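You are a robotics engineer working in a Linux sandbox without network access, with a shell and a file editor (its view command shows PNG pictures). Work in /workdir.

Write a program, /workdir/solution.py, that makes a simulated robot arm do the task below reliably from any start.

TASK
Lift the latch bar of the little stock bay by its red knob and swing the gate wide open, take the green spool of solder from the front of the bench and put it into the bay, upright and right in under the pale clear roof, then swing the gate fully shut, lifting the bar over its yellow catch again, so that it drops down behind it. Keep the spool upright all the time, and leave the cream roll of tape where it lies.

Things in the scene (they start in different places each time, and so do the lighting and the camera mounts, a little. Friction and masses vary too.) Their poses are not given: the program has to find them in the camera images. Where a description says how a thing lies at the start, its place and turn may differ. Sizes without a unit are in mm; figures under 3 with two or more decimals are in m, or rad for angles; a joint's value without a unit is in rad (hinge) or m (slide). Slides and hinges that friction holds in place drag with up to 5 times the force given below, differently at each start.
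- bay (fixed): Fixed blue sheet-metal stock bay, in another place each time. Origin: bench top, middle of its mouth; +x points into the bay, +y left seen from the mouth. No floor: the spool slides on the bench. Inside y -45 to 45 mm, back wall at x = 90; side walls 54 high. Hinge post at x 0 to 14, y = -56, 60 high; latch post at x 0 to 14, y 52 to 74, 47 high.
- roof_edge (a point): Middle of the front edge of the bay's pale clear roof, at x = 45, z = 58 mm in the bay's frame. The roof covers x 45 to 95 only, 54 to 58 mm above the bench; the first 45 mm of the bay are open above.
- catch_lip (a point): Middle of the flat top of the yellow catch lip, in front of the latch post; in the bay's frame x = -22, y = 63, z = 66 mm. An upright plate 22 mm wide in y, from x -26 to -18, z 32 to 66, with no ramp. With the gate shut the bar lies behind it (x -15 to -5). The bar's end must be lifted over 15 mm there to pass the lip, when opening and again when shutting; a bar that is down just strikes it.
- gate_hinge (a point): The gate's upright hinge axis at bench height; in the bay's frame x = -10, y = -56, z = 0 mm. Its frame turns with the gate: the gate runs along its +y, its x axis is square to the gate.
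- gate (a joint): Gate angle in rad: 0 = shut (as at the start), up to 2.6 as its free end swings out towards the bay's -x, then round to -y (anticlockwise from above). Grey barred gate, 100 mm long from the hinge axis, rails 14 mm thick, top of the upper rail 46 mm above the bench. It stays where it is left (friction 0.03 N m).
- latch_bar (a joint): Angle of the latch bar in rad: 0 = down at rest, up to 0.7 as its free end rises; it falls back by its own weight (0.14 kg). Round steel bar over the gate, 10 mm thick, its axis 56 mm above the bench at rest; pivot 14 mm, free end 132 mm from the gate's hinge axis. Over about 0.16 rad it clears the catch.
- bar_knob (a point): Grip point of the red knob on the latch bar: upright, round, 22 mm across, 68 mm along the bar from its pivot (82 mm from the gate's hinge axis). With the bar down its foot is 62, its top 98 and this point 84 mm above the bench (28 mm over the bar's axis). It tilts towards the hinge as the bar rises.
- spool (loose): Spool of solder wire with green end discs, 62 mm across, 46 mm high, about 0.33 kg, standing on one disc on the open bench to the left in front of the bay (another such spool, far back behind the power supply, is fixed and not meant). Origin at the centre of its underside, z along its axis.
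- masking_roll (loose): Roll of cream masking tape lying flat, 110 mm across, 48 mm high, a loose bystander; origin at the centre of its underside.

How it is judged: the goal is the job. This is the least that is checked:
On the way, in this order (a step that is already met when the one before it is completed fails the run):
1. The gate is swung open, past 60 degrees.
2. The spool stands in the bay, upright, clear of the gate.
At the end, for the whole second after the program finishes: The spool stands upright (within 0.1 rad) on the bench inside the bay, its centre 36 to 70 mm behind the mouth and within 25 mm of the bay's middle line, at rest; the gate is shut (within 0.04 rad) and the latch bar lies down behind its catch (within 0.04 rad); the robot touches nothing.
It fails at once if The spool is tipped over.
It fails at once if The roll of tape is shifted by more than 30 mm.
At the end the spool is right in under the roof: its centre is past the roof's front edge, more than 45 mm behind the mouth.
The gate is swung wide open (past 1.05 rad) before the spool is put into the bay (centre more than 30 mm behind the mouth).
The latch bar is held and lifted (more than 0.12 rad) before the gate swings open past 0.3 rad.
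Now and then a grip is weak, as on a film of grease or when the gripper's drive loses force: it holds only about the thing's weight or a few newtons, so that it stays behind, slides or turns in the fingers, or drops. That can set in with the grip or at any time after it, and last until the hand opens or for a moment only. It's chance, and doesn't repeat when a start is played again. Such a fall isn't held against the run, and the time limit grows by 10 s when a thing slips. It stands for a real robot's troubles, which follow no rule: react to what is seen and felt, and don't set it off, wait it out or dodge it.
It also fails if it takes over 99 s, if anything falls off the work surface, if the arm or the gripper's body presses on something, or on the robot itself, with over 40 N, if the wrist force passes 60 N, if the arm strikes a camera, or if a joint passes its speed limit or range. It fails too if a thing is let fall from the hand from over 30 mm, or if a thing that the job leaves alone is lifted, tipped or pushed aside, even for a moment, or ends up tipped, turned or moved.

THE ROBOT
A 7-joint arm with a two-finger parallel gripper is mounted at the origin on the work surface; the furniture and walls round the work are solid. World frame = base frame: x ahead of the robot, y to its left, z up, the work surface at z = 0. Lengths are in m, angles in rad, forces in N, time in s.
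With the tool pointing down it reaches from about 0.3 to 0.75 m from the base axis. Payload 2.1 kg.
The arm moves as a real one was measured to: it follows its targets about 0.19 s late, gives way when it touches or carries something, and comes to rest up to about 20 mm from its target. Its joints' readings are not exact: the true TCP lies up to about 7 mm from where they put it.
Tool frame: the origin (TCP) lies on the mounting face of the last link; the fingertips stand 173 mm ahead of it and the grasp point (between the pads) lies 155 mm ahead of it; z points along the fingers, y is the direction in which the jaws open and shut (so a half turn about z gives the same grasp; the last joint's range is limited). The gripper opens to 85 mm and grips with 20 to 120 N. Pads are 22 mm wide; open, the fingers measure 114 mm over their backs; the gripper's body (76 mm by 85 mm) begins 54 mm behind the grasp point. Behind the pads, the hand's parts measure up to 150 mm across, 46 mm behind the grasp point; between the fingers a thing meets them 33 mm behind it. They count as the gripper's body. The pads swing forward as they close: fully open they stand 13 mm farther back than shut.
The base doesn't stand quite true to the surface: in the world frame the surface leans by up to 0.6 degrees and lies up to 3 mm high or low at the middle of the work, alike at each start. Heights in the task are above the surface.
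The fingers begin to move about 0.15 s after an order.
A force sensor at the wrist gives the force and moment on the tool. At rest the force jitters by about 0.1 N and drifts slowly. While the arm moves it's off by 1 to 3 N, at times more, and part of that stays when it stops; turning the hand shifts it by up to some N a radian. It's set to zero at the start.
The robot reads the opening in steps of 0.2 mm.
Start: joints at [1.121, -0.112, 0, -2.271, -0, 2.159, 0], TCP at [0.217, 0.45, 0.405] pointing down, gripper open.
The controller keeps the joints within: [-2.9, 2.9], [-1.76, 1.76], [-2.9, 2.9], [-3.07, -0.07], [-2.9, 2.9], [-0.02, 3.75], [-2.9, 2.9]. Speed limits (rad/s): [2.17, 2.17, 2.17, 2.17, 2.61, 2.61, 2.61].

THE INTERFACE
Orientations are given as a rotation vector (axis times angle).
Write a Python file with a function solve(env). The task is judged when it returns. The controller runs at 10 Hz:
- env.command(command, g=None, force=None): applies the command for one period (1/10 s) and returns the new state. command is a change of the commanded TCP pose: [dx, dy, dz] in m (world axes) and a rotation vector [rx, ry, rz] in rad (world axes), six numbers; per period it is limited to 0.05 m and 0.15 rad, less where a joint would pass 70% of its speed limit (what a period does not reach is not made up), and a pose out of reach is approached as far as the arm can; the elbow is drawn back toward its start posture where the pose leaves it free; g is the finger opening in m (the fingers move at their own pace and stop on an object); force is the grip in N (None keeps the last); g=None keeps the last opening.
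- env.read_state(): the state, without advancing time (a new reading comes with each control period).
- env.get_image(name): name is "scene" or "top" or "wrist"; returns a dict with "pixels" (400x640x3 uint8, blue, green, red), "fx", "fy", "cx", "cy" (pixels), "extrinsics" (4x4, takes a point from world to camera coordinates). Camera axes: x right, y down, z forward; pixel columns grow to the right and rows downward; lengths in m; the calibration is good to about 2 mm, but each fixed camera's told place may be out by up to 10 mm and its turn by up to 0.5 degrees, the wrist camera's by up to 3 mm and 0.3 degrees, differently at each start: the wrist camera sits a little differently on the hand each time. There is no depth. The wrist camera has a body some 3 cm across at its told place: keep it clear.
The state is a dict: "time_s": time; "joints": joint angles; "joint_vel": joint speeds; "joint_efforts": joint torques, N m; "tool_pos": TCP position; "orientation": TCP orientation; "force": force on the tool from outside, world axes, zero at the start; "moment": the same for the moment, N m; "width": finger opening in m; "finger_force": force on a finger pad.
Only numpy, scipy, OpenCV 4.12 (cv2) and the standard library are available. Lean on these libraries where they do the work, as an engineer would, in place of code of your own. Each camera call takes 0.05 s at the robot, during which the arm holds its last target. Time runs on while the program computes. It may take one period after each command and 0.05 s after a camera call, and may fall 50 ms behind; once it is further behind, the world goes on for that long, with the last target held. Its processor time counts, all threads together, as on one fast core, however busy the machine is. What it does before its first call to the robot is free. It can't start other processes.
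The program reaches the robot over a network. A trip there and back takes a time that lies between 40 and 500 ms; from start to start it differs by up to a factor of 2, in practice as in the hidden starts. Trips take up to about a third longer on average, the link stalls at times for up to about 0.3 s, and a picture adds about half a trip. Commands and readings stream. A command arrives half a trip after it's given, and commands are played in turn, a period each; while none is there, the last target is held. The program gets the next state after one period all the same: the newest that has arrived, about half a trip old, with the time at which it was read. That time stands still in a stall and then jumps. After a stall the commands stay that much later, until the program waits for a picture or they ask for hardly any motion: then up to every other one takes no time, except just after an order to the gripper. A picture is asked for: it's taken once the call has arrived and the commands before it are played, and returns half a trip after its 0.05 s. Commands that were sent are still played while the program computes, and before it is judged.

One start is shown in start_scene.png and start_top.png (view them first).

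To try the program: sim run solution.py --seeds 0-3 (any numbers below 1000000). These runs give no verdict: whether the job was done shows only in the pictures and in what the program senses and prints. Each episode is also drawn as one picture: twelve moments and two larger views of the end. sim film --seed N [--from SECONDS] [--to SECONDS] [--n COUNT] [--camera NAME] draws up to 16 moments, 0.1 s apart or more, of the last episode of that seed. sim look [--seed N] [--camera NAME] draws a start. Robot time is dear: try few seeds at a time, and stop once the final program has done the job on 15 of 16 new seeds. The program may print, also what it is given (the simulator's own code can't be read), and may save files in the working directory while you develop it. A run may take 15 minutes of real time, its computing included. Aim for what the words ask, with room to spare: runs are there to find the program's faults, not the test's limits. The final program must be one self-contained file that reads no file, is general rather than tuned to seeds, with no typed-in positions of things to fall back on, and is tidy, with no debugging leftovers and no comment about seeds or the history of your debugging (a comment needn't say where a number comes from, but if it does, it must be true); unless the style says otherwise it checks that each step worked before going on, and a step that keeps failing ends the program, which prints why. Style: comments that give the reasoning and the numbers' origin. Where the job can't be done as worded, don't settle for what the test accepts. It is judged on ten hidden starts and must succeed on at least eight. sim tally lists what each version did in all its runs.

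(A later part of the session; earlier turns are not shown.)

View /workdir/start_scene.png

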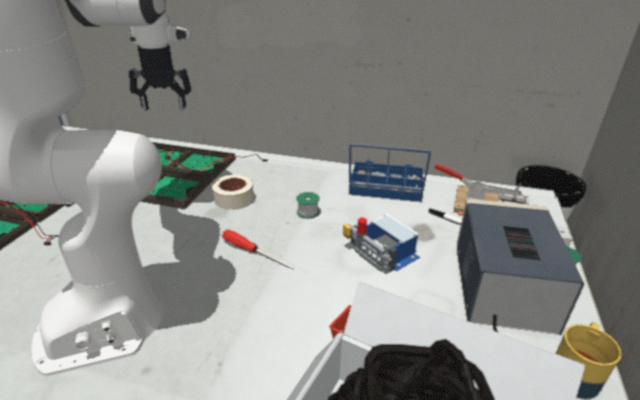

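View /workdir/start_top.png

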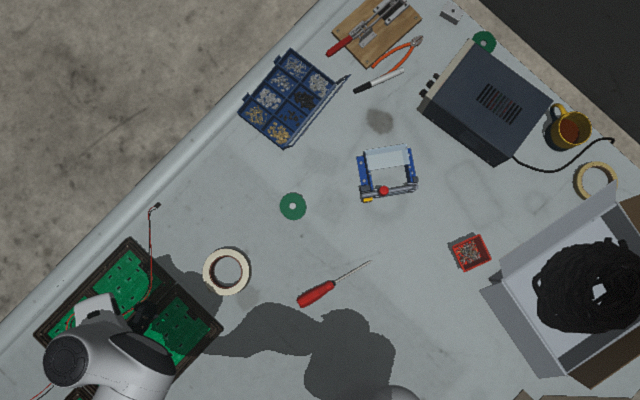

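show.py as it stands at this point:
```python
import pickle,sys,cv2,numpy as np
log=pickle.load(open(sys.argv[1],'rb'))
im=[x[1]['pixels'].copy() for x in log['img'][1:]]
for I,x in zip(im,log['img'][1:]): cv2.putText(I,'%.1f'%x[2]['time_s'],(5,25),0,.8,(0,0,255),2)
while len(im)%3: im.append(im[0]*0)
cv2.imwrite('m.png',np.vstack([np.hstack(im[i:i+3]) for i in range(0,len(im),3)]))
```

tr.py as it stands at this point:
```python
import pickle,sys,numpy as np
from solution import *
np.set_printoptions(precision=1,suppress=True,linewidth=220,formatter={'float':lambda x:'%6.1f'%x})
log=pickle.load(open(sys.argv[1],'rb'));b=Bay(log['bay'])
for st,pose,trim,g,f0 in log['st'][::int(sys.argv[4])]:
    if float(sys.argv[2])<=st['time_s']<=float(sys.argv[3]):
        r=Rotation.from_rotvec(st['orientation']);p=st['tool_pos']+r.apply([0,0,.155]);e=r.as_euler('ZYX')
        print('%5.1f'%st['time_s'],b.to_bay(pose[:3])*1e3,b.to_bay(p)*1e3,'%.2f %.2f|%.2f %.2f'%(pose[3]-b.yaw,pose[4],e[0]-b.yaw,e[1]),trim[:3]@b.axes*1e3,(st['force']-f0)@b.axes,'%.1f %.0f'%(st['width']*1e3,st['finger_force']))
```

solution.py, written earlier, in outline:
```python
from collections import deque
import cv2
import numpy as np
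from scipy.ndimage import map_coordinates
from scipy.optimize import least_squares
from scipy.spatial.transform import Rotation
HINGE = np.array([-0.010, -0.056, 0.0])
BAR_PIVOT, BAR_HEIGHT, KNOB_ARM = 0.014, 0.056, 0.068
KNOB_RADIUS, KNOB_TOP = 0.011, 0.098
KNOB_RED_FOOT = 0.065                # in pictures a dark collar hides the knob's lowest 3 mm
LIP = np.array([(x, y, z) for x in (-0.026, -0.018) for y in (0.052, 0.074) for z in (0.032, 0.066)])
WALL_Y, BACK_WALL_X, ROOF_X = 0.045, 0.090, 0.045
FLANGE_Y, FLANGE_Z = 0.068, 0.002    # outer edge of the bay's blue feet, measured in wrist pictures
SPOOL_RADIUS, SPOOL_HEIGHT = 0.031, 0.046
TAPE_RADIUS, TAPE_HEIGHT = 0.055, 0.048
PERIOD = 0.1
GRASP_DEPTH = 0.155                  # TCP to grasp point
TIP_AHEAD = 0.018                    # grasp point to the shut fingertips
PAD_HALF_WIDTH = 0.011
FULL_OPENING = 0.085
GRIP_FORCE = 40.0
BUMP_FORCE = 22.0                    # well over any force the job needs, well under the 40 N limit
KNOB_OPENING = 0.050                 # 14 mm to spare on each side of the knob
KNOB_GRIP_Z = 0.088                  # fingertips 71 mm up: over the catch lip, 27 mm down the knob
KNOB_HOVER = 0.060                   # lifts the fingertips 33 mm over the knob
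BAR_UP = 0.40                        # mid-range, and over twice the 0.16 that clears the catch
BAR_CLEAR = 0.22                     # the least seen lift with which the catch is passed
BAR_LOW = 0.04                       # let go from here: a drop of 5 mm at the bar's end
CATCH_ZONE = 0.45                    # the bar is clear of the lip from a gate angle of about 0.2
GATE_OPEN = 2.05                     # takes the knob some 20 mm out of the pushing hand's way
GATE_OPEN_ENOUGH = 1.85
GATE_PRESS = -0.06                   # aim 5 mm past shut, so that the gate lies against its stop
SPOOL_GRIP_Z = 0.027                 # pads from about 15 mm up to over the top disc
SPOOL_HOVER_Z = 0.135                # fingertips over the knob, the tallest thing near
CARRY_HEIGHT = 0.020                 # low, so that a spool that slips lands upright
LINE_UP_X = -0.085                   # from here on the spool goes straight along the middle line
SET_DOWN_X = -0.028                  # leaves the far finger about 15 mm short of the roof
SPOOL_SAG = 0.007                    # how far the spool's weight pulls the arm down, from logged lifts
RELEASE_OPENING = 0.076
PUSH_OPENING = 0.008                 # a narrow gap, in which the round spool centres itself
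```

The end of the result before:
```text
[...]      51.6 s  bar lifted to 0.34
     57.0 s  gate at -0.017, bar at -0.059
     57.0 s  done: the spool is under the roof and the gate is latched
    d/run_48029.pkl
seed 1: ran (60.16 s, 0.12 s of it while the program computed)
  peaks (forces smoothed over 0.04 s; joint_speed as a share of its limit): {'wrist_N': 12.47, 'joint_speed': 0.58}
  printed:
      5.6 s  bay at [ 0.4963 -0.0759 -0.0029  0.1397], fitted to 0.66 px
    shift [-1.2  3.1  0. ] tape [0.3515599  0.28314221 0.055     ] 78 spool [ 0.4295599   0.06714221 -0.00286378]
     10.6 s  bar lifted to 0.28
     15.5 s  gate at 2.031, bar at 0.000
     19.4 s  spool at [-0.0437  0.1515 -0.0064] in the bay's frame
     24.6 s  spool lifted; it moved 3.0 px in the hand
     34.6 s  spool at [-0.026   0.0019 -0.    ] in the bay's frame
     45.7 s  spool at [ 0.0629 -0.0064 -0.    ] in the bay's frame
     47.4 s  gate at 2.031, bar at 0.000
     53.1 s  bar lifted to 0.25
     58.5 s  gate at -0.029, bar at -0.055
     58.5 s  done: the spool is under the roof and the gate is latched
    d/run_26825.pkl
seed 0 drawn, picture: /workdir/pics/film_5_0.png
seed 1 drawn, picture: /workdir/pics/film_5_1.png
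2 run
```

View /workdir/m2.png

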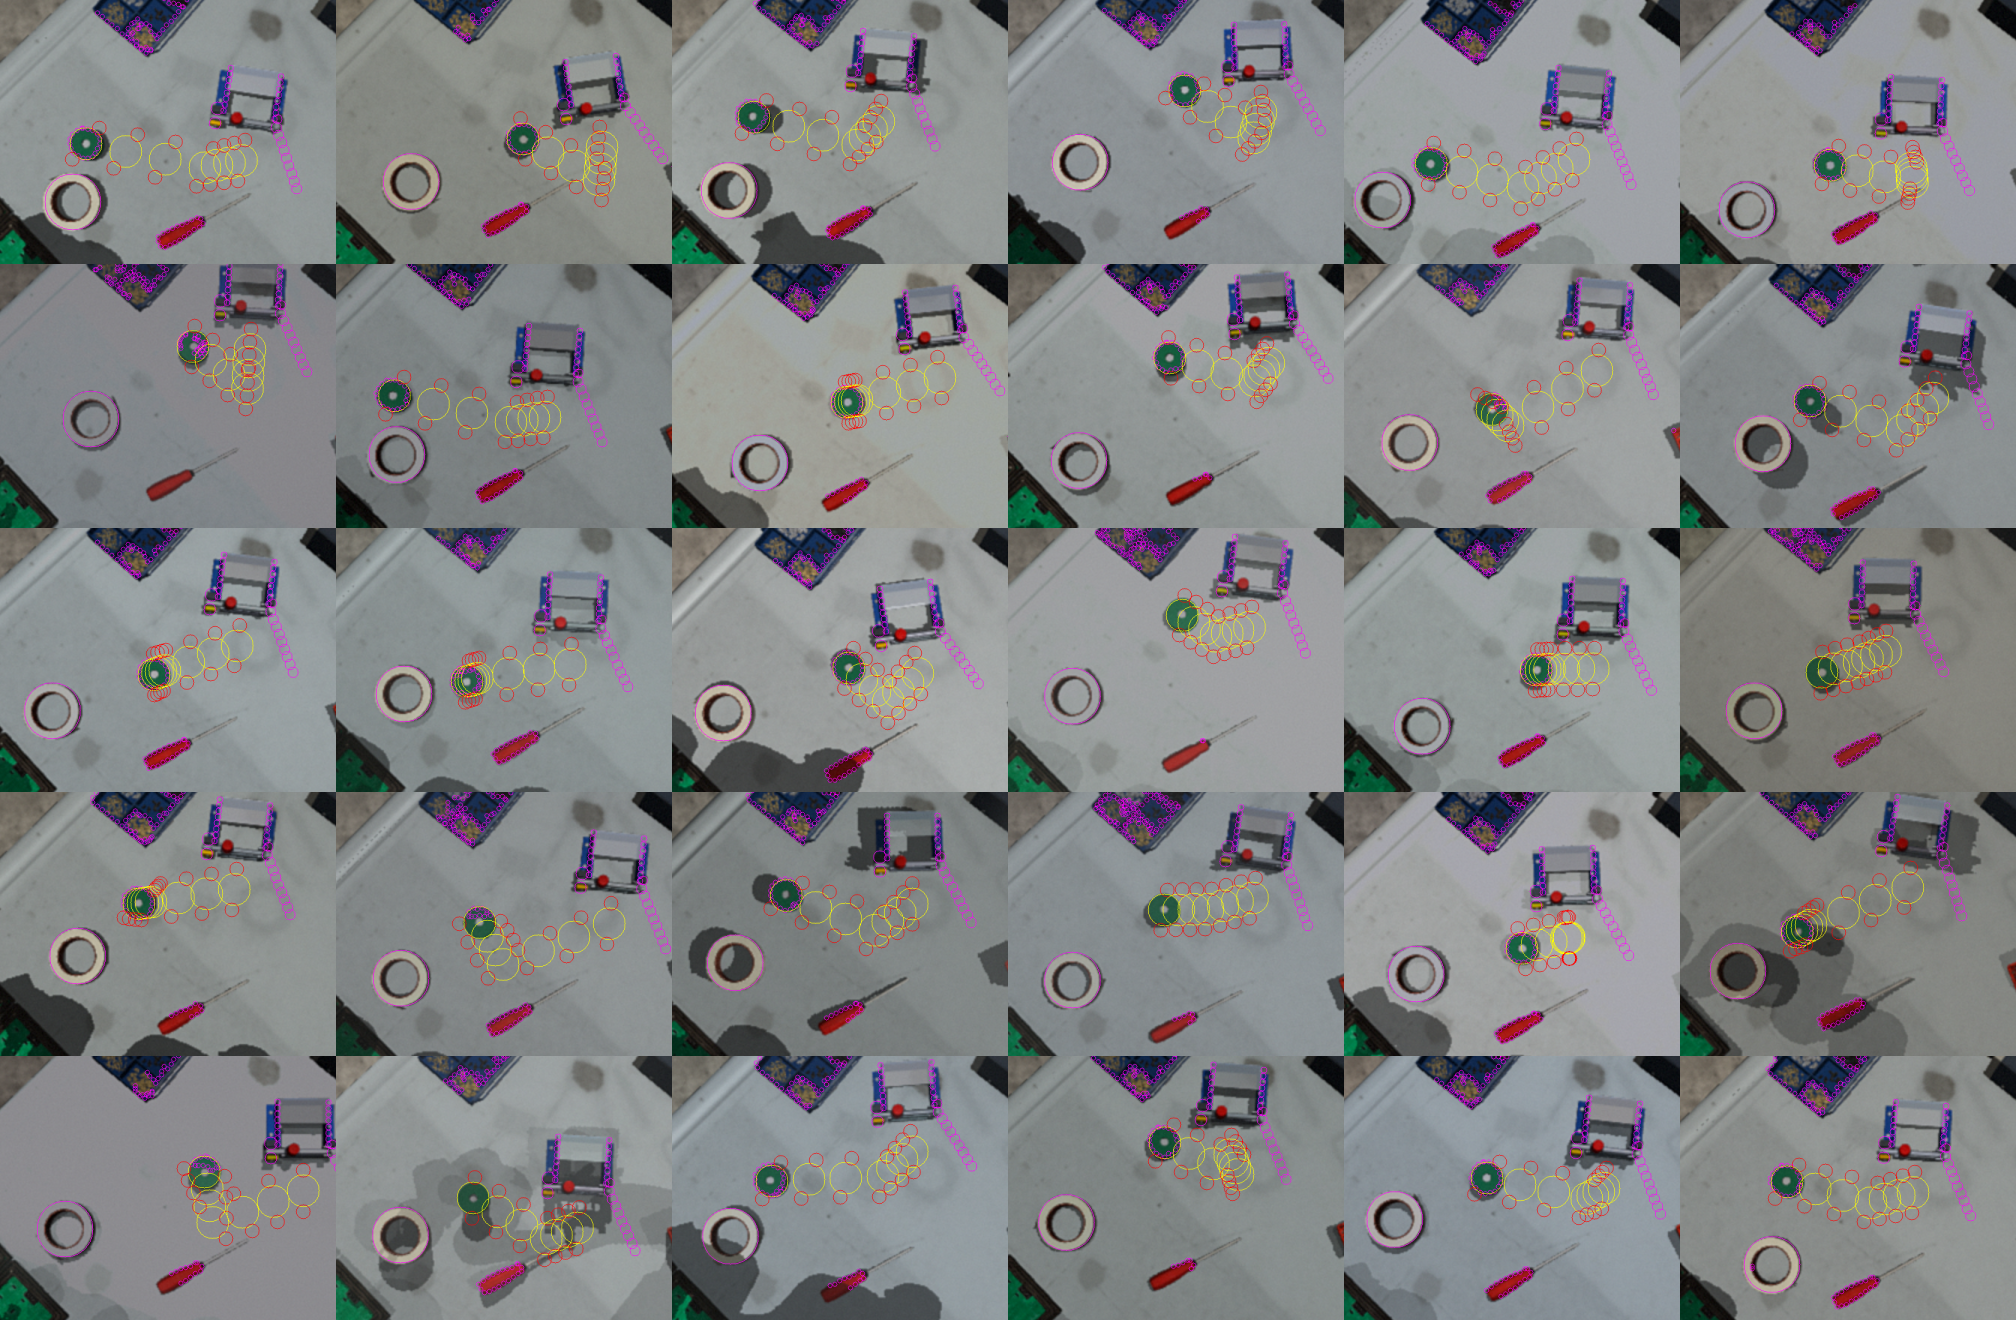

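```bash
cd /workdir; python3 show.py d/run_26825.pkl; python3 tr.py d/run_26825.pkl 6 14 3;python3 tr.py d/run_26825.pkl 20 33 3; python3 tr.py d/run_26825.pkl 36 59 3
cat > ba.py <<'E'
import pickle,sys,numpy as np
from solution import *
np.set_printoptions(precision=1,suppress=True,linewidth=200)
for f in sys.argv[1:]:
    log=pickle.load(open(f,'rb'));b=Bay(log['bay']);I=log['img'][1:]
    hov=[x for x in I if x[2]['finger_force']<5]
    sh=camera_shift(View(hov[0][1]),hov[0][2]);obs=[]
    for k,(n,im,st) in enumerate(hov):
        v=View(im,sh);yaw=Rotation.from_rotvec(st['orientation']).as_euler('ZYX')[0]-b.yaw;p=b.to_bay(st['tool_pos'])
        if p[1]>.06: continue
        bl,g=knob_blob(v,b);o={'im':im,'knob':bl if bl is not None and bl.min()>2 else None,'open':bl is not None and g>1}
        try: o['lip']=nearest_blob(v,'yellow',b.to_world(LIP.mean(0)),.008) if p[1]>-.07 and (abs(yaw)>1 or p[0]>-.03) else None
        except Failure: o['lip']=None
        o['edges']=blue_edges(v,b,True) if k==0 else None
        obs.append(o)
    def res(x):
        B=Bay(x[:4]);r=[]
        for o in obs:
            v=View(o['im'],x[4:7])
            if o['knob'] is not None: r.append(.5*(v.mismatch(B.on_knob(KNOB,x[7] if o['open'] else 0,0),o['knob'])-x[8]))
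            if o['lip'] is not None: r.append(.5*(v.mismatch(B.to_world(LIP),o['lip'])-x[9]))
            if o['edges'] is not None:
                e=o['edges'];r.append(1000*(B.to_bay(v.on_plane(e[:,:2],x[2]+e[:,3:]))[:,1]-e[:,2]))
        r.append([x[6]*300])
        return np.concatenate(r)
    r=least_squares(res,np.r_[b.pose,sh,2.05,0,0],loss='soft_l1',x_scale='jac');x=r.x
    print(f,len(obs),'bay diff',b.to_bay(x[:3])*1e3,'yaw %.1f'%((x[3]-b.yaw)*1e3),'shift pads',sh*1e3,'BA',x[4:7]*1e3,'bias',x[8:],'res %.2f'%np.median(abs(r.fun)))
E
python3 ba.py d/run_*.pkl
```

View /workdir/m.png

```text
  6.1 [  10.2  -35.8  172.0] [  14.3  -43.3  178.6] -1.57 0.08|-1.57 0.10 [  -0.9    2.6    3.8] [  -0.1   -0.7   -0.1] 50.1 0
  6.4 [   0.1   -4.9  160.0] [  13.4  -29.4  171.8] -1.57 0.04|-1.56 0.07 [  -3.2    2.1    2.7] [   0.5   -0.5    0.7] 50.1 0
  6.7 [  -8.6   21.7  143.4] [   1.9    1.9  157.5] -1.57 0.01|-1.56 0.03 [  -5.4    1.6    2.9] [  -1.4   -1.8    1.1] 50.1 0
  7.0 [ -10.0   26.0  110.8] [ -16.4   25.7  129.9] -1.57 0.00|-1.57 0.02 [  -4.8    1.8    3.4] [  -0.7   -0.1   -0.3] 50.1 0
  7.3 [ -10.0   26.0   88.0] [ -20.7   28.6   95.1] -1.57 0.00|-1.57 0.01 [   0.7    0.4    2.6] [  -0.6   -1.2   -0.3] 50.1 0
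  7.6 [ -10.0   26.0   88.0] [ -17.4   27.6   79.7] -1.57 0.00|-1.57 0.00 [   3.4   -0.2    5.8] [  -0.4   -0.5   -1.0] 50.1 0
  7.9 [ -10.0   26.0   88.0] [  -6.2   24.9   87.0] -1.57 0.00|-1.57 -0.00 [   5.0   -0.5    8.4] [  -0.5   -0.9    0.4] 50.1 0
  8.2 [ -10.0   26.0   88.0] [  -3.7   24.2   90.8] -1.57 0.00|-1.58 -0.00 [  -1.2    1.1    5.2] [   0.3   -0.0   -0.7] 50.1 0
  8.5 [ -10.0   26.0   88.0] [ -14.8   26.3   84.4] -1.57 0.00|-1.57 -0.00 [   2.2    0.6    7.3] [  -0.0   -0.3   -0.8] 50.1 0
  8.8 [ -10.0   26.0   88.0] [ -11.2   25.8   90.2] -1.57 0.00|-1.57 -0.00 [   3.3    0.6    7.9] [  -0.1   -1.0   -0.3] 50.1 0
  9.1 [ -10.0   26.0   88.0] [  -6.8   24.9   96.3] -1.57 0.00|-1.57 -0.01 [   1.0    1.3    2.6] [   0.1   -0.7   -0.2] 31.8 0
  9.4 [ -10.0   26.0   88.0] [  -7.2   25.0   95.7] -1.57 0.00|-1.57 -0.01 [  -0.0    1.5    1.7] [  -0.6   -0.2    8.3] 20.7 42
  9.7 [ -10.0   21.5   95.8] [  -7.2   24.5   96.2] -1.57 0.12|-1.58 0.02 [  -1.9    1.3    0.5] [  -0.3   -0.7    2.2] 20.7 41
 10.0 [ -10.0   13.5  106.4] [  -8.3   16.5  106.0] -1.57 0.30|-1.58 0.16 [  -2.6    1.6   -1.3] [   3.9   -2.0   -3.3] 20.7 41
 10.3 [ -10.0    8.2  112.0] [  -9.6   10.0  110.6] -1.57 0.40|-1.58 0.32 [  -1.9    2.6   -3.2] [   3.5   -2.2    6.8] 20.7 42
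 10.6 [ -10.0    8.2  112.0] [  -9.9    6.4  113.4] -1.57 0.40|-1.58 0.37 [  -1.3    2.9   -2.1] [   1.5   -1.9    5.8] 20.7 42
 11.1 [ -18.5    7.2  112.0] [ -10.4    6.7  113.1] -1.44 0.40|-1.55 0.38 [  -1.2    3.4   -2.2] [   1.5   -2.9    6.2] 20.7 42
 11.4 [ -35.3    2.8  112.0] [ -24.8    4.9  112.7] -1.16 0.40|-1.32 0.37 [  -1.4    3.0   -1.1] [   2.0   -2.6    4.2] 20.7 42
 11.7 [ -46.1   -1.6  110.4] [ -35.6    1.2  112.2] -0.99 0.37|-1.13 0.37 [  -1.5    3.4   -0.9] [   0.9   -3.4    5.6] 20.7 42
 12.0 [ -65.6  -14.9  106.2] [ -49.9   -6.9  111.4] -0.64 0.29|-0.86 0.32 [  -2.9    3.8   -0.9] [  -0.0   -0.3    4.5] 20.7 41
 12.3 [ -80.2  -35.9  101.5] [ -67.2  -21.2  107.3] -0.28 0.21|-0.52 0.24 [  -4.6    4.5   -1.8] [  -0.8   -0.5    4.5] 20.7 42
 12.6 [ -86.2  -61.3   96.7] [ -79.0  -42.2  102.5] 0.07 0.13|-0.17 0.16 [  -6.5    4.2   -2.1] [  -1.0    0.6    4.7] 20.7 42
 12.9 [ -83.7  -85.5   92.2] [ -82.9  -66.2   97.2] 0.38 0.06|0.17 0.08 [  -8.5    3.1   -2.8] [   3.3    0.4    3.6] 20.7 41
 13.2 [ -81.6  -93.2   90.7] [ -80.3  -83.1   94.0] 0.48 0.04|0.40 0.03 [  -8.7    2.2   -2.4] [   6.2   -0.5    9.4] 20.7 42
 13.5 [ -81.6  -93.2   90.7] [ -79.0  -86.2   94.1] 0.48 0.04|0.45 0.02 [  -9.1    0.2   -2.2] [   6.7   -0.3    5.9] 20.7 42
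 13.8 [ -81.6  -93.2   90.7] [ -78.8  -86.7   94.2] 0.48 0.04|0.45 0.01 [  -8.6   -2.5   -2.0] [   6.6    0.2    4.7] 20.7 42
 20.3 [ -43.7  151.5   85.6] [ -50.1  147.1   92.9] -1.75 0.00|-1.74 -0.01 [   6.3    2.1    2.8] [   0.1    0.4   -0.3] 85.0 0
 20.6 [ -43.7  151.5   85.6] [ -48.3  153.4   77.4] -1.75 0.00|-1.74 0.00 [   8.6    1.1    5.7] [  -0.3   -0.1   -0.0] 85.0 0
 20.9 [ -43.7  151.5   85.6] [ -40.8  151.5   82.6] -1.75 0.00|-1.75 0.00 [   9.1   -0.1    9.2] [  -1.1   -1.0   -0.3] 85.0 0
 21.2 [ -43.7  151.5   81.1] [ -36.4  148.0   91.7] -1.75 0.00|-1.75 0.00 [   3.7    2.7    4.6] [  -0.0    0.1   -0.1] 85.0 0
 21.5 [ -43.7  151.5   55.6] [ -48.1  153.3   74.7] -1.75 0.00|-1.74 -0.00 [   5.8    1.4    6.0] [  -0.2    0.4   -0.2] 85.0 0
 21.8 [ -43.7  151.5   28.3] [ -49.0  149.8   45.6] -1.75 0.00|-1.75 -0.00 [   8.5    1.8    4.4] [   0.0    0.0    0.3] 85.0 0
 22.1 [ -43.7  151.5   20.6] [ -40.2  151.5   27.6] -1.75 0.00|-1.74 0.00 [   8.9    2.7    5.9] [   0.5    0.2    0.2] 85.0 0
 22.4 [ -43.7  151.5   20.6] [ -36.0  153.3   24.8] -1.75 0.00|-1.74 0.00 [   3.5    0.8    5.0] [   0.3    0.5    0.5] 85.0 0
 22.7 [ -43.7  151.5   20.6] [ -44.5  148.7   21.0] -1.75 0.00|-1.75 -0.00 [   3.9    2.7    4.8] [  -0.1   -0.4    0.6] 85.0 0
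 23.0 [ -43.7  151.5   20.6] [ -45.7  152.6   20.4] -1.75 0.00|-1.74 -0.00 [   4.9    2.5    5.0] [   0.1    0.2    0.8] 85.0 0
 23.3 [ -43.7  151.5   20.6] [ -45.6  152.1   20.4] -1.75 0.00|-1.74 -0.00 [   5.9    1.0    5.0] [  -0.0    0.2    0.7] 68.2 0
 23.8 [ -43.7  151.5   20.6] [ -42.9  151.6   21.4] -1.75 0.00|-1.76 0.00 [   5.5    2.3   11.1] [  -0.0    0.1   -2.7] 60.8 45
 24.1 [ -43.7  151.5   32.1] [ -44.2  151.5   23.2] -1.75 0.00|-1.76 -0.00 [   5.5    1.3   11.7] [  -0.6    0.1   -3.0] 60.8 45
 24.4 [ -43.7  151.5   40.6] [ -42.7  150.7   37.0] -1.75 0.00|-1.76 -0.00 [   5.6    2.2   11.3] [   0.1    0.3   -2.9] 60.8 45
 24.9 [ -43.7  151.5   40.6] [ -43.0  152.2   42.5] -1.75 0.00|-1.76 -0.00 [   4.2    1.7   10.6] [  -0.3    0.0   -0.5] 60.8 45
 25.3 [ -60.1  131.3   41.1] [ -42.2  146.5   44.4] -1.73 0.00|-1.75 0.00 [   4.5    2.0    9.5] [   0.5    0.4   -0.0] 60.8 45
 25.6 [ -84.8  101.2   41.8] [ -60.3  122.7   44.1] -1.71 0.00|-1.74 0.00 [   1.4    4.8    7.3] [   0.1   -0.1   -0.8] 60.8 45
 25.9 [-109.5   71.0   42.5] [ -88.9   93.4   43.1] -1.69 0.00|-1.72 0.00 [   0.6    4.5    7.2] [  -0.1    0.5   -0.0] 60.8 45
 26.2 [-134.2   40.8   43.2] [-114.8   63.1   44.3] -1.67 0.00|-1.70 0.00 [   0.2    5.0    6.3] [  -0.5   -0.9   -0.6] 60.8 45
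 26.4 [-140.2   16.8   44.3] [-136.6   37.0   45.0] -1.64 0.00|-1.68 0.00 [   0.2    4.8    5.6] [  -1.2    0.2   -0.9] 60.8 45
 26.8 [-107.3    5.7   46.0] [-140.6   21.1   43.7] -1.60 0.00|-1.65 0.00 [   0.1    4.8    5.7] [  -2.1    0.2   -0.5] 60.8 45
 27.1 [ -85.0    0.0   47.0] [-108.2   10.6   47.2] -1.57 0.00|-1.60 -0.00 [  -0.7    2.1    5.2] [  -0.1    0.7    0.2] 60.8 45
 27.3 [ -69.0    0.0   47.0] [ -91.9    5.7   44.9] -1.57 0.00|-1.58 -0.00 [  -1.2    0.9    5.4] [  -0.3   -0.1   -0.4] 60.8 45
 27.6 [ -45.0   -0.0   47.0] [ -74.5    2.9   44.2] -1.57 0.00|-1.59 -0.00 [  -1.5   -1.0    7.4] [  -0.5   -0.6   -0.8] 60.8 45
 27.9 [ -29.2    0.0   47.0] [ -51.4    1.1   46.1] -1.57 0.00|-1.58 -0.00 [  -1.4   -1.3    7.5] [  -0.6   -0.7   -0.3] 60.8 45
 28.2 [ -28.0   -0.0   47.0] [ -38.2    0.4   44.5] -1.57 0.00|-1.58 -0.00 [  -1.6   -1.6    8.4] [  -0.2   -0.3   -0.4] 60.8 45
 28.5 [ -28.0   -0.0   47.0] [ -36.5   -1.1   44.8] -1.57 0.00|-1.58 -0.00 [   0.7   -1.4   10.0] [  -0.6   -0.8   -0.2] 60.8 45
 28.9 [ -28.0   -0.0   47.0] [ -32.7   -0.9   47.1] -1.57 0.00|-1.58 0.00 [   3.7   -0.2    9.6] [   0.1    0.0    0.3] 60.8 45
 29.2 [ -28.0    0.0   39.0] [ -29.0    0.7   47.5] -1.57 0.00|-1.58 0.00 [   5.3   -1.7    9.9] [   0.2    0.5   -0.1] 60.8 45
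 29.5 [ -28.0    0.0   28.8] [ -25.6   -1.2   41.5] -1.57 0.00|-1.58 -0.00 [   3.2   -0.2    9.6] [   0.1    0.1    0.2] 60.8 45
 29.8 [ -28.0   -0.0   27.0] [ -29.0    0.6   29.0] -1.57 0.00|-1.58 0.00 [   3.5   -0.7    9.9] [  -0.2    0.2   -0.2] 60.8 45
 30.1 [ -28.0   -0.0   25.0] [ -29.6    0.4   26.9] -1.57 0.00|-1.58 0.00 [   4.8   -1.1    9.7] [  -0.6    0.2    0.1] 60.8 45
 30.4 [ -28.0   -0.0   22.0] [ -25.2   -0.7   28.4] -1.57 0.00|-1.58 -0.00 [   3.2   -0.6    9.0] [   0.1    0.4   -0.1] 60.8 45
 30.7 [ -28.0   -0.0   19.0] [ -27.3   -0.1   23.3] -1.57 0.00|-1.58 0.00 [   2.7   -0.6    9.3] [  -0.2    0.2   -0.1] 60.8 45
 31.0 [ -28.0   -0.0   16.0] [ -26.7   -0.4   20.8] -1.57 0.00|-1.58 0.00 [   2.6   -0.5    9.0] [   0.1    0.1   -0.2] 60.8 45
 31.3 [ -28.0   -0.0   20.7] [ -26.1   -0.5   20.6] -1.57 0.00|-1.58 0.00 [   1.4   -0.2    1.5] [  -0.8    0.4    3.0] 60.8 45
 31.5 [ -28.0   -0.0   20.7] [ -26.7   -0.3   19.7] -1.57 0.00|-1.58 -0.00 [   0.7    0.0    1.5] [   0.1    0.2    2.9] 73.4 0
 31.9 [ -28.0    0.0   26.0] [ -29.7    0.4   16.0] -1.57 0.00|-1.56 -0.00 [   1.4   -0.1    3.9] [  -0.7    0.3    0.2] 76.0 0
 32.2 [ -28.0    0.0   56.7] [ -29.0    0.6   26.4] -1.57 0.00|-1.56 0.00 [   2.3   -0.5    4.6] [  -0.3    0.1   -0.8] 76.0 0
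 32.5 [ -28.0    0.0   88.3] [ -25.1    0.4   63.8] -1.57 0.00|-1.56 0.00 [   1.1   -0.6    3.7] [  -0.5    0.9    0.5] 76.0 0
 32.8 [ -29.6   -0.0   97.0] [ -24.7    1.0   91.6] -1.52 0.00|-1.56 0.00 [  -0.8   -1.0    4.1] [  -0.8    0.1    1.3] 76.0 0
 36.3 [ -84.1    1.9   92.4] [ -85.3    0.4   94.1] 0.00 -0.25|-0.00 -0.23 [   0.8    1.2    1.9] [  -0.2    0.5   -0.0] 7.9 0
 36.6 [ -84.1    1.9   81.3] [ -85.6    1.3   92.0] 0.00 -0.25|-0.00 -0.24 [   2.1    0.6    2.1] [  -0.7    0.1    0.0] 7.9 0
 36.9 [ -84.1    1.9   52.4] [ -84.0    0.3   79.3] 0.00 -0.25|-0.01 -0.27 [   1.2    1.8    1.9] [  -1.1   -0.1    0.2] 7.9 0
 37.2 [ -84.1    1.9   32.4] [ -84.4    4.0   51.1] 0.00 -0.25|0.01 -0.25 [   2.3    1.6    1.8] [  -0.2    0.6   -0.3] 7.9 0
 37.5 [ -84.1    1.9   32.4] [ -84.1    5.0   33.6] 0.00 -0.25|0.01 -0.23 [   1.5   -0.9    1.9] [   0.2    0.4   -0.4] 7.9 0
 37.8 [ -84.1    1.9   32.4] [ -85.1    1.8   32.4] 0.00 -0.25|0.00 -0.24 [   2.4   -0.3    1.9] [  -0.2    0.2   -0.4] 7.9 0
 38.1 [ -84.1    1.9   32.4] [ -83.3    0.7   34.2] 0.00 -0.25|0.00 -0.25 [   2.0    0.1    1.1] [  -0.4    0.3   -0.1] 7.9 0
 38.4 [ -78.5    1.8   32.4] [ -83.3    2.1   32.9] 0.00 -0.25|0.00 -0.25 [   2.1    0.2    0.7] [   0.0   -0.3    0.2] 7.9 0
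 38.7 [ -64.1    1.6   32.4] [ -75.4    4.5   31.0] 0.00 -0.25|0.02 -0.25 [   1.9   -0.5    1.2] [   0.1    0.0   -0.3] 7.9 0
 38.9 [ -49.1    1.4   32.4] [ -64.1    6.1   30.5] 0.00 -0.25|0.01 -0.25 [   2.1   -3.1    2.3] [  -1.2    0.1    0.4] 7.9 0
 39.3 [ -34.1    1.3   32.4] [ -51.5    3.5   30.5] 0.00 -0.25|0.00 -0.25 [   1.9   -4.0    3.0] [  -1.0    0.1    1.0] 7.9 0
 39.6 [ -19.1    1.1   32.4] [ -43.3    2.3   30.9] 0.00 -0.25|0.00 -0.25 [   2.1   -4.6    3.9] [  -0.4    0.3   -0.4] 7.9 0
 39.9 [  -4.1    0.9   32.4] [ -30.5    1.7   31.0] 0.00 -0.25|0.00 -0.25 [   2.3   -4.6    4.5] [  -1.2    0.1   -0.3] 7.9 0
 40.2 [  10.5    0.7   32.4] [ -14.2    1.0   31.2] 0.00 -0.25|-0.00 -0.25 [   2.1   -4.9    5.1] [  -0.6    0.4   -1.1] 7.9 0
 40.5 [  16.9    0.6   32.4] [  -0.3    0.7   31.4] 0.00 -0.25|-0.00 -0.25 [   2.4   -4.7    5.6] [  -0.4   -0.2   -0.4] 7.9 0
 40.8 [  16.9    0.6   32.4] [  11.7    0.2   31.4] 0.00 -0.25|-0.00 -0.25 [   2.4   -4.6    6.0] [  -0.1    0.2   -0.1] 7.9 0
 41.1 [  16.9    0.6   32.4] [  14.3    1.2   31.6] 0.00 -0.25|0.00 -0.25 [   3.6   -4.5    6.5] [  -0.4   -0.1   -0.4] 7.9 0
 41.4 [  13.3    0.6   32.4] [  15.2    0.9   32.1] 0.00 -0.25|0.00 -0.25 [   4.4   -5.2    6.7] [  -0.5    0.2   -0.2] 7.9 0
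 41.7 [  -4.6    0.6   32.4] [  15.9   -1.6   32.8] 0.00 -0.25|0.00 -0.25 [   3.7   -4.1    6.5] [  -1.1    1.3   -1.1] 7.9 0
 42.0 [ -10.4    0.6   32.4] [  13.4   -7.9   37.6] 0.00 -0.25|-0.02 -0.27 [   4.0   -0.3    4.3] [   0.7   -0.2    0.1] 7.9 0
 42.3 [ -10.4    0.6   32.4] [  -0.2   -6.1   38.1] 0.00 -0.25|-0.03 -0.27 [   3.2    3.0    1.7] [   0.3   -0.6    0.8] 7.9 0
 42.6 [ -10.4    0.6   32.4] [  -5.7    0.1   34.0] 0.00 -0.25|0.00 -0.25 [  -1.0    4.2    0.2] [   0.1    0.4    0.5] 7.9 0
 42.9 [ -10.4    0.6   32.4] [ -13.9    6.0   27.1] 0.00 -0.25|0.03 -0.23 [   0.0    2.1    1.9] [  -0.2    0.3   -0.1] 7.9 0
 43.2 [ -10.4    0.6   45.8] [ -15.6    5.5   26.4] 0.00 -0.25|0.02 -0.23 [   3.9   -1.7    5.9] [   0.0    0.3    0.1] 7.9 0
 43.5 [ -10.4    0.6   80.4] [ -10.5    0.9   32.5] 0.00 -0.25|0.00 -0.25 [   3.6   -0.2    6.3] [  -0.1    0.2   -0.0] 7.9 0
 43.8 [ -10.4    0.6  111.4] [  -1.7    1.6   63.5] 0.00 -0.25|-0.01 -0.26 [   0.5   -2.0    5.6] [   0.9   -0.0    0.1] 7.9 0
 44.1 [  -8.5    0.6  119.3] [  -1.9    0.3  100.3] 0.00 -0.22|-0.00 -0.26 [  -3.6   -1.3    5.3] [  -0.0   -0.9    0.5] 7.9 0
 44.4 [   1.6    0.6  129.7] [  -7.5   -1.4  120.6] 0.00 -0.08|0.00 -0.26 [  -5.6   -0.8    5.6] [  -0.9   -0.2   -0.5] 9.4 0
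 44.7 [   6.7    0.6  135.0] [  -4.7    1.9  134.3] 0.00 0.00|0.01 -0.16 [  -4.5   -0.1    1.9] [  -0.5   -0.3   -0.6] 53.6 0
 45.0 [   6.7    0.6  135.0] [  -5.1    6.6  135.1] 0.00 0.00|0.00 -0.01 [   0.1   -3.6   -1.1] [   0.1   -0.5   -0.1] 85.0 0
 45.3 [   6.7    0.6  135.0] [  -0.3    1.3  128.4] 0.00 0.00|-0.01 0.03 [   2.7   -4.6    1.9] [   0.6    0.7   -0.3] 85.0 0
 45.6 [   6.7    0.6  135.0] [   5.6   -4.3  128.7] 0.00 0.00|-0.01 0.01 [   4.2   -1.9    4.9] [   0.2   -0.6    0.2] 85.0 0
 46.3 [  -0.9   -7.3  136.1] [  15.3    0.5  139.5] 0.04 0.00|0.01 -0.02 [   0.2   -1.7    3.1] [  -0.1    0.8    0.2] 85.0 0
 46.6 [ -45.2  -53.0  142.5] [  -2.4  -22.0  139.8] 0.27 0.00|0.09 -0.01 [  -1.9    1.2    1.3] [   0.6    1.1    0.1] 50.7 0
 46.9 [ -80.3  -89.2  147.6] [ -51.9  -75.0  144.1] 0.44 0.00|0.30 -0.00 [  -6.0    5.0    2.4] [  -0.2   -0.1    0.4] 50.1 0
 47.2 [ -83.4  -92.4  148.0] [ -80.3  -92.8  150.0] 0.46 0.00|0.43 -0.01 [  -6.8    7.1    1.2] [  -0.8   -0.2    0.6] 50.1 0
 47.7 [ -83.4  -92.4  148.0] [ -84.8  -87.5  148.2] 0.46 0.00|0.46 -0.00 [  -5.2    5.0    0.9] [  -0.1    0.4   -0.0] 50.1 0
 48.0 [ -83.1  -92.3  124.3] [ -90.0  -84.5  137.3] 0.46 0.00|0.46 0.01 [  -4.2    2.5    1.0] [   0.2    0.2    1.2] 50.1 0
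 48.3 [ -83.1  -92.2   93.5] [ -91.7  -84.6  103.5] 0.46 0.00|0.46 0.02 [   0.5   -2.1    0.9] [  -0.6   -0.1   -0.1] 50.1 0
 48.6 [ -83.1  -92.2   88.0] [ -90.1  -89.5   79.2] 0.46 0.00|0.46 0.01 [   3.0   -3.4    2.4] [  -0.7    0.3   -0.9] 50.1 0
 48.9 [ -83.1  -92.2   88.0] [ -83.6  -93.5   81.4] 0.46 0.00|0.46 0.00 [   5.6   -3.2    7.6] [   0.0    0.6   -0.4] 50.1 0
 49.2 [ -83.1  -92.2   88.0] [ -70.9  -95.9   96.0] 0.46 0.00|0.46 -0.02 [  -0.5   -1.2    3.7] [   0.5    0.3    0.4] 50.1 0
 49.5 [ -83.1  -92.2   88.0] [ -87.6  -91.4   87.2] 0.46 0.00|0.45 0.01 [  -0.2   -1.0    2.1] [  -0.0    0.3    0.0] 50.1 0
 49.8 [ -83.1  -92.2   88.0] [ -90.0  -88.8   81.2] 0.46 0.00|0.46 0.01 [   5.1   -3.0    7.2] [  -0.4    0.3   -0.7] 50.1 0
 50.1 [ -83.1  -92.2   88.0] [ -72.1  -95.2   94.8] 0.46 0.00|0.47 -0.02 [   0.7   -2.7    5.5] [   0.1    0.1    0.1] 50.1 0
 50.4 [ -83.1  -92.2   88.0] [ -77.8  -94.5   94.6] 0.46 0.00|0.46 -0.01 [  -1.8    0.1    0.6] [   1.7    1.2    7.4] 20.7 42
 50.7 [ -84.2  -88.5   88.8] [ -77.9  -94.4   94.5] 0.41 0.01|0.46 -0.01 [  -3.8   -0.1    0.0] [   2.4   -1.5    7.6] 20.7 42
 51.0 [ -87.4  -66.4   93.5] [ -81.1  -87.8   94.6] 0.13 0.08|0.36 0.01 [  -5.2    1.2   -1.9] [   0.9   -0.5    5.8] 20.7 42
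 51.3 [ -83.1  -40.7   98.9] [ -84.5  -63.3  100.4] -0.21 0.17|0.05 0.08 [  -6.1    2.0   -3.1] [  -0.1   -1.4    0.7] 20.7 41
 51.6 [ -69.9  -18.5  104.3] [ -82.4  -36.6  100.6] -0.56 0.26|-0.31 0.17 [  -5.9    2.7   -4.5] [   1.6   -1.2    4.9] 20.7 42
 51.9 [ -50.5   -3.5  109.3] [ -69.7  -14.5  104.3] -0.92 0.35|-0.66 0.26 [  -3.4    3.1   -2.5] [   0.3   -1.0    4.4] 20.7 42
 52.2 [ -37.9    1.8  112.0] [ -51.6   -1.0  109.0] -1.12 0.40|-0.98 0.35 [  -2.3    2.0   -2.2] [  -1.2   -0.6    5.5] 20.7 42
 52.5 [ -37.9    1.8  112.0] [ -43.4    1.6  111.4] -1.12 0.40|-1.11 0.39 [  -0.9    1.8   -1.0] [  -1.4    0.3    5.9] 20.7 42
 52.8 [ -37.9    1.8  112.0] [ -42.7    1.5  111.8] -1.12 0.40|-1.12 0.39 [   0.5    1.6   -0.3] [  -2.2    0.3    5.4] 20.7 42
 53.1 [ -37.9    1.8  112.0] [ -42.6    1.4  112.0] -1.12 0.40|-1.12 0.39 [   2.7    2.0    0.6] [  -2.6    0.1    5.1] 20.7 42
 53.8 [ -32.7    3.8  112.0] [ -41.1    1.8  112.3] -1.21 0.40|-1.14 0.40 [   3.7    1.9    1.2] [  -4.4    0.8    5.8] 20.7 42
 54.0 [ -18.8    7.3  112.0] [ -33.2    4.0  113.8] -1.43 0.40|-1.26 0.40 [   3.9    2.1    1.5] [  -7.2    1.5    3.5] 20.7 41
 54.4 [  -7.6    8.1  112.0] [ -20.9    7.6  114.0] -1.61 0.40|-1.46 0.41 [   2.7    2.7    1.4] [  -7.9    2.4    3.6] 20.7 41
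 54.6 [  -6.2    8.1  112.0] [ -11.6    9.3  113.7] -1.63 0.40|-1.61 0.40 [   1.7    2.6    1.7] [  -7.7    2.4    3.0] 20.7 41
 55.0 [  -6.2    8.1  112.0] [ -10.1    9.3  113.8] -1.63 0.40|-1.63 0.40 [   1.3    2.6    1.5] [  -6.3    3.2    2.8] 20.7 41
 55.2 [  -6.1    9.5  110.6] [ -10.0    9.2  113.9] -1.63 0.37|-1.63 0.40 [   1.9    2.8    1.2] [  -6.0    3.4    2.6] 20.7 41
 55.5 [  -5.6   17.1  102.0] [  -9.6   11.1  112.3] -1.63 0.22|-1.63 0.37 [   1.9    2.9    1.4] [  -6.9    4.8    5.3] 20.7 42
 55.8 [  -5.2   23.5   92.4] [  -8.2   19.9  104.0] -1.63 0.07|-1.63 0.20 [   1.2    3.3    1.6] [  -7.6    4.6    4.6] 20.7 43
 56.1 [  -5.2   24.5   90.7] [  -6.9   26.8   96.1] -1.63 0.04|-1.63 0.06 [  -0.2    2.8    1.2] [  -6.2    2.2    0.3] 20.7 43
 56.5 [  -5.2   24.5   90.7] [  -6.9   27.0   96.0] -1.63 0.04|-1.62 0.04 [  -0.5    2.0   -0.6] [  -5.6    4.1    4.5] 20.7 43
 56.7 [  -5.2   24.5   90.7] [  -7.0   27.1   95.8] -1.63 0.04|-1.62 0.04 [  -1.1    1.9   -1.3] [  -5.5    4.6    8.2] 20.7 43
 57.0 [  -5.2   24.5   90.7] [  -7.2   26.7   95.1] -1.63 0.04|-1.63 0.04 [  -1.9    2.1   -1.2] [  -0.7    1.5    0.3] 27.9 0
 57.4 [  -5.2   24.5   90.7] [  -6.8   22.3   93.2] -1.63 0.04|-1.63 0.04 [  -0.7    3.2   -1.8] [  -0.6    1.7   -0.2] 50.1 0
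 57.6 [  -5.2   24.5  113.0] [  -5.0   23.7   94.1] -1.63 0.04|-1.63 0.04 [  -0.5    4.0   -2.1] [  -1.2    1.4   -0.5] 50.1 0
 57.9 [  -6.8   25.0  133.1] [   1.8   25.3  112.5] -1.61 0.03|-1.62 0.04 [  -3.5    3.1   -1.7] [  -0.8    1.6    0.0] 50.1 0
 58.2 [ -10.0   26.0  148.0] [  -7.4   25.8  129.1] -1.57 0.00|-1.60 0.03 [  -5.1    3.5   -1.6] [  -1.1    1.6   -1.0] 50.1 0
 58.5 [ -10.0   26.0  148.0] [ -13.8   28.8  142.1] -1.57 0.00|-1.58 0.01 [  -1.2    1.7   -0.7] [  -0.7    1.6    0.2] 50.1 0
d/run_26825.pkl 7 bay diff [ 1.6  1.8 -4.2] yaw 7.4 shift pads [0. 0. 0.] BA [-1.8  4.1 -3.4] bias [2.  2.6] res 0.62
d/run_48029.pkl 6 bay diff [ 0.2  1.  -8.4] yaw -10.6 shift pads [2.1 4.1 0. ] BA [ 2.1  5.5 -5.6] bias [1.2 2.3] res 0.51
```

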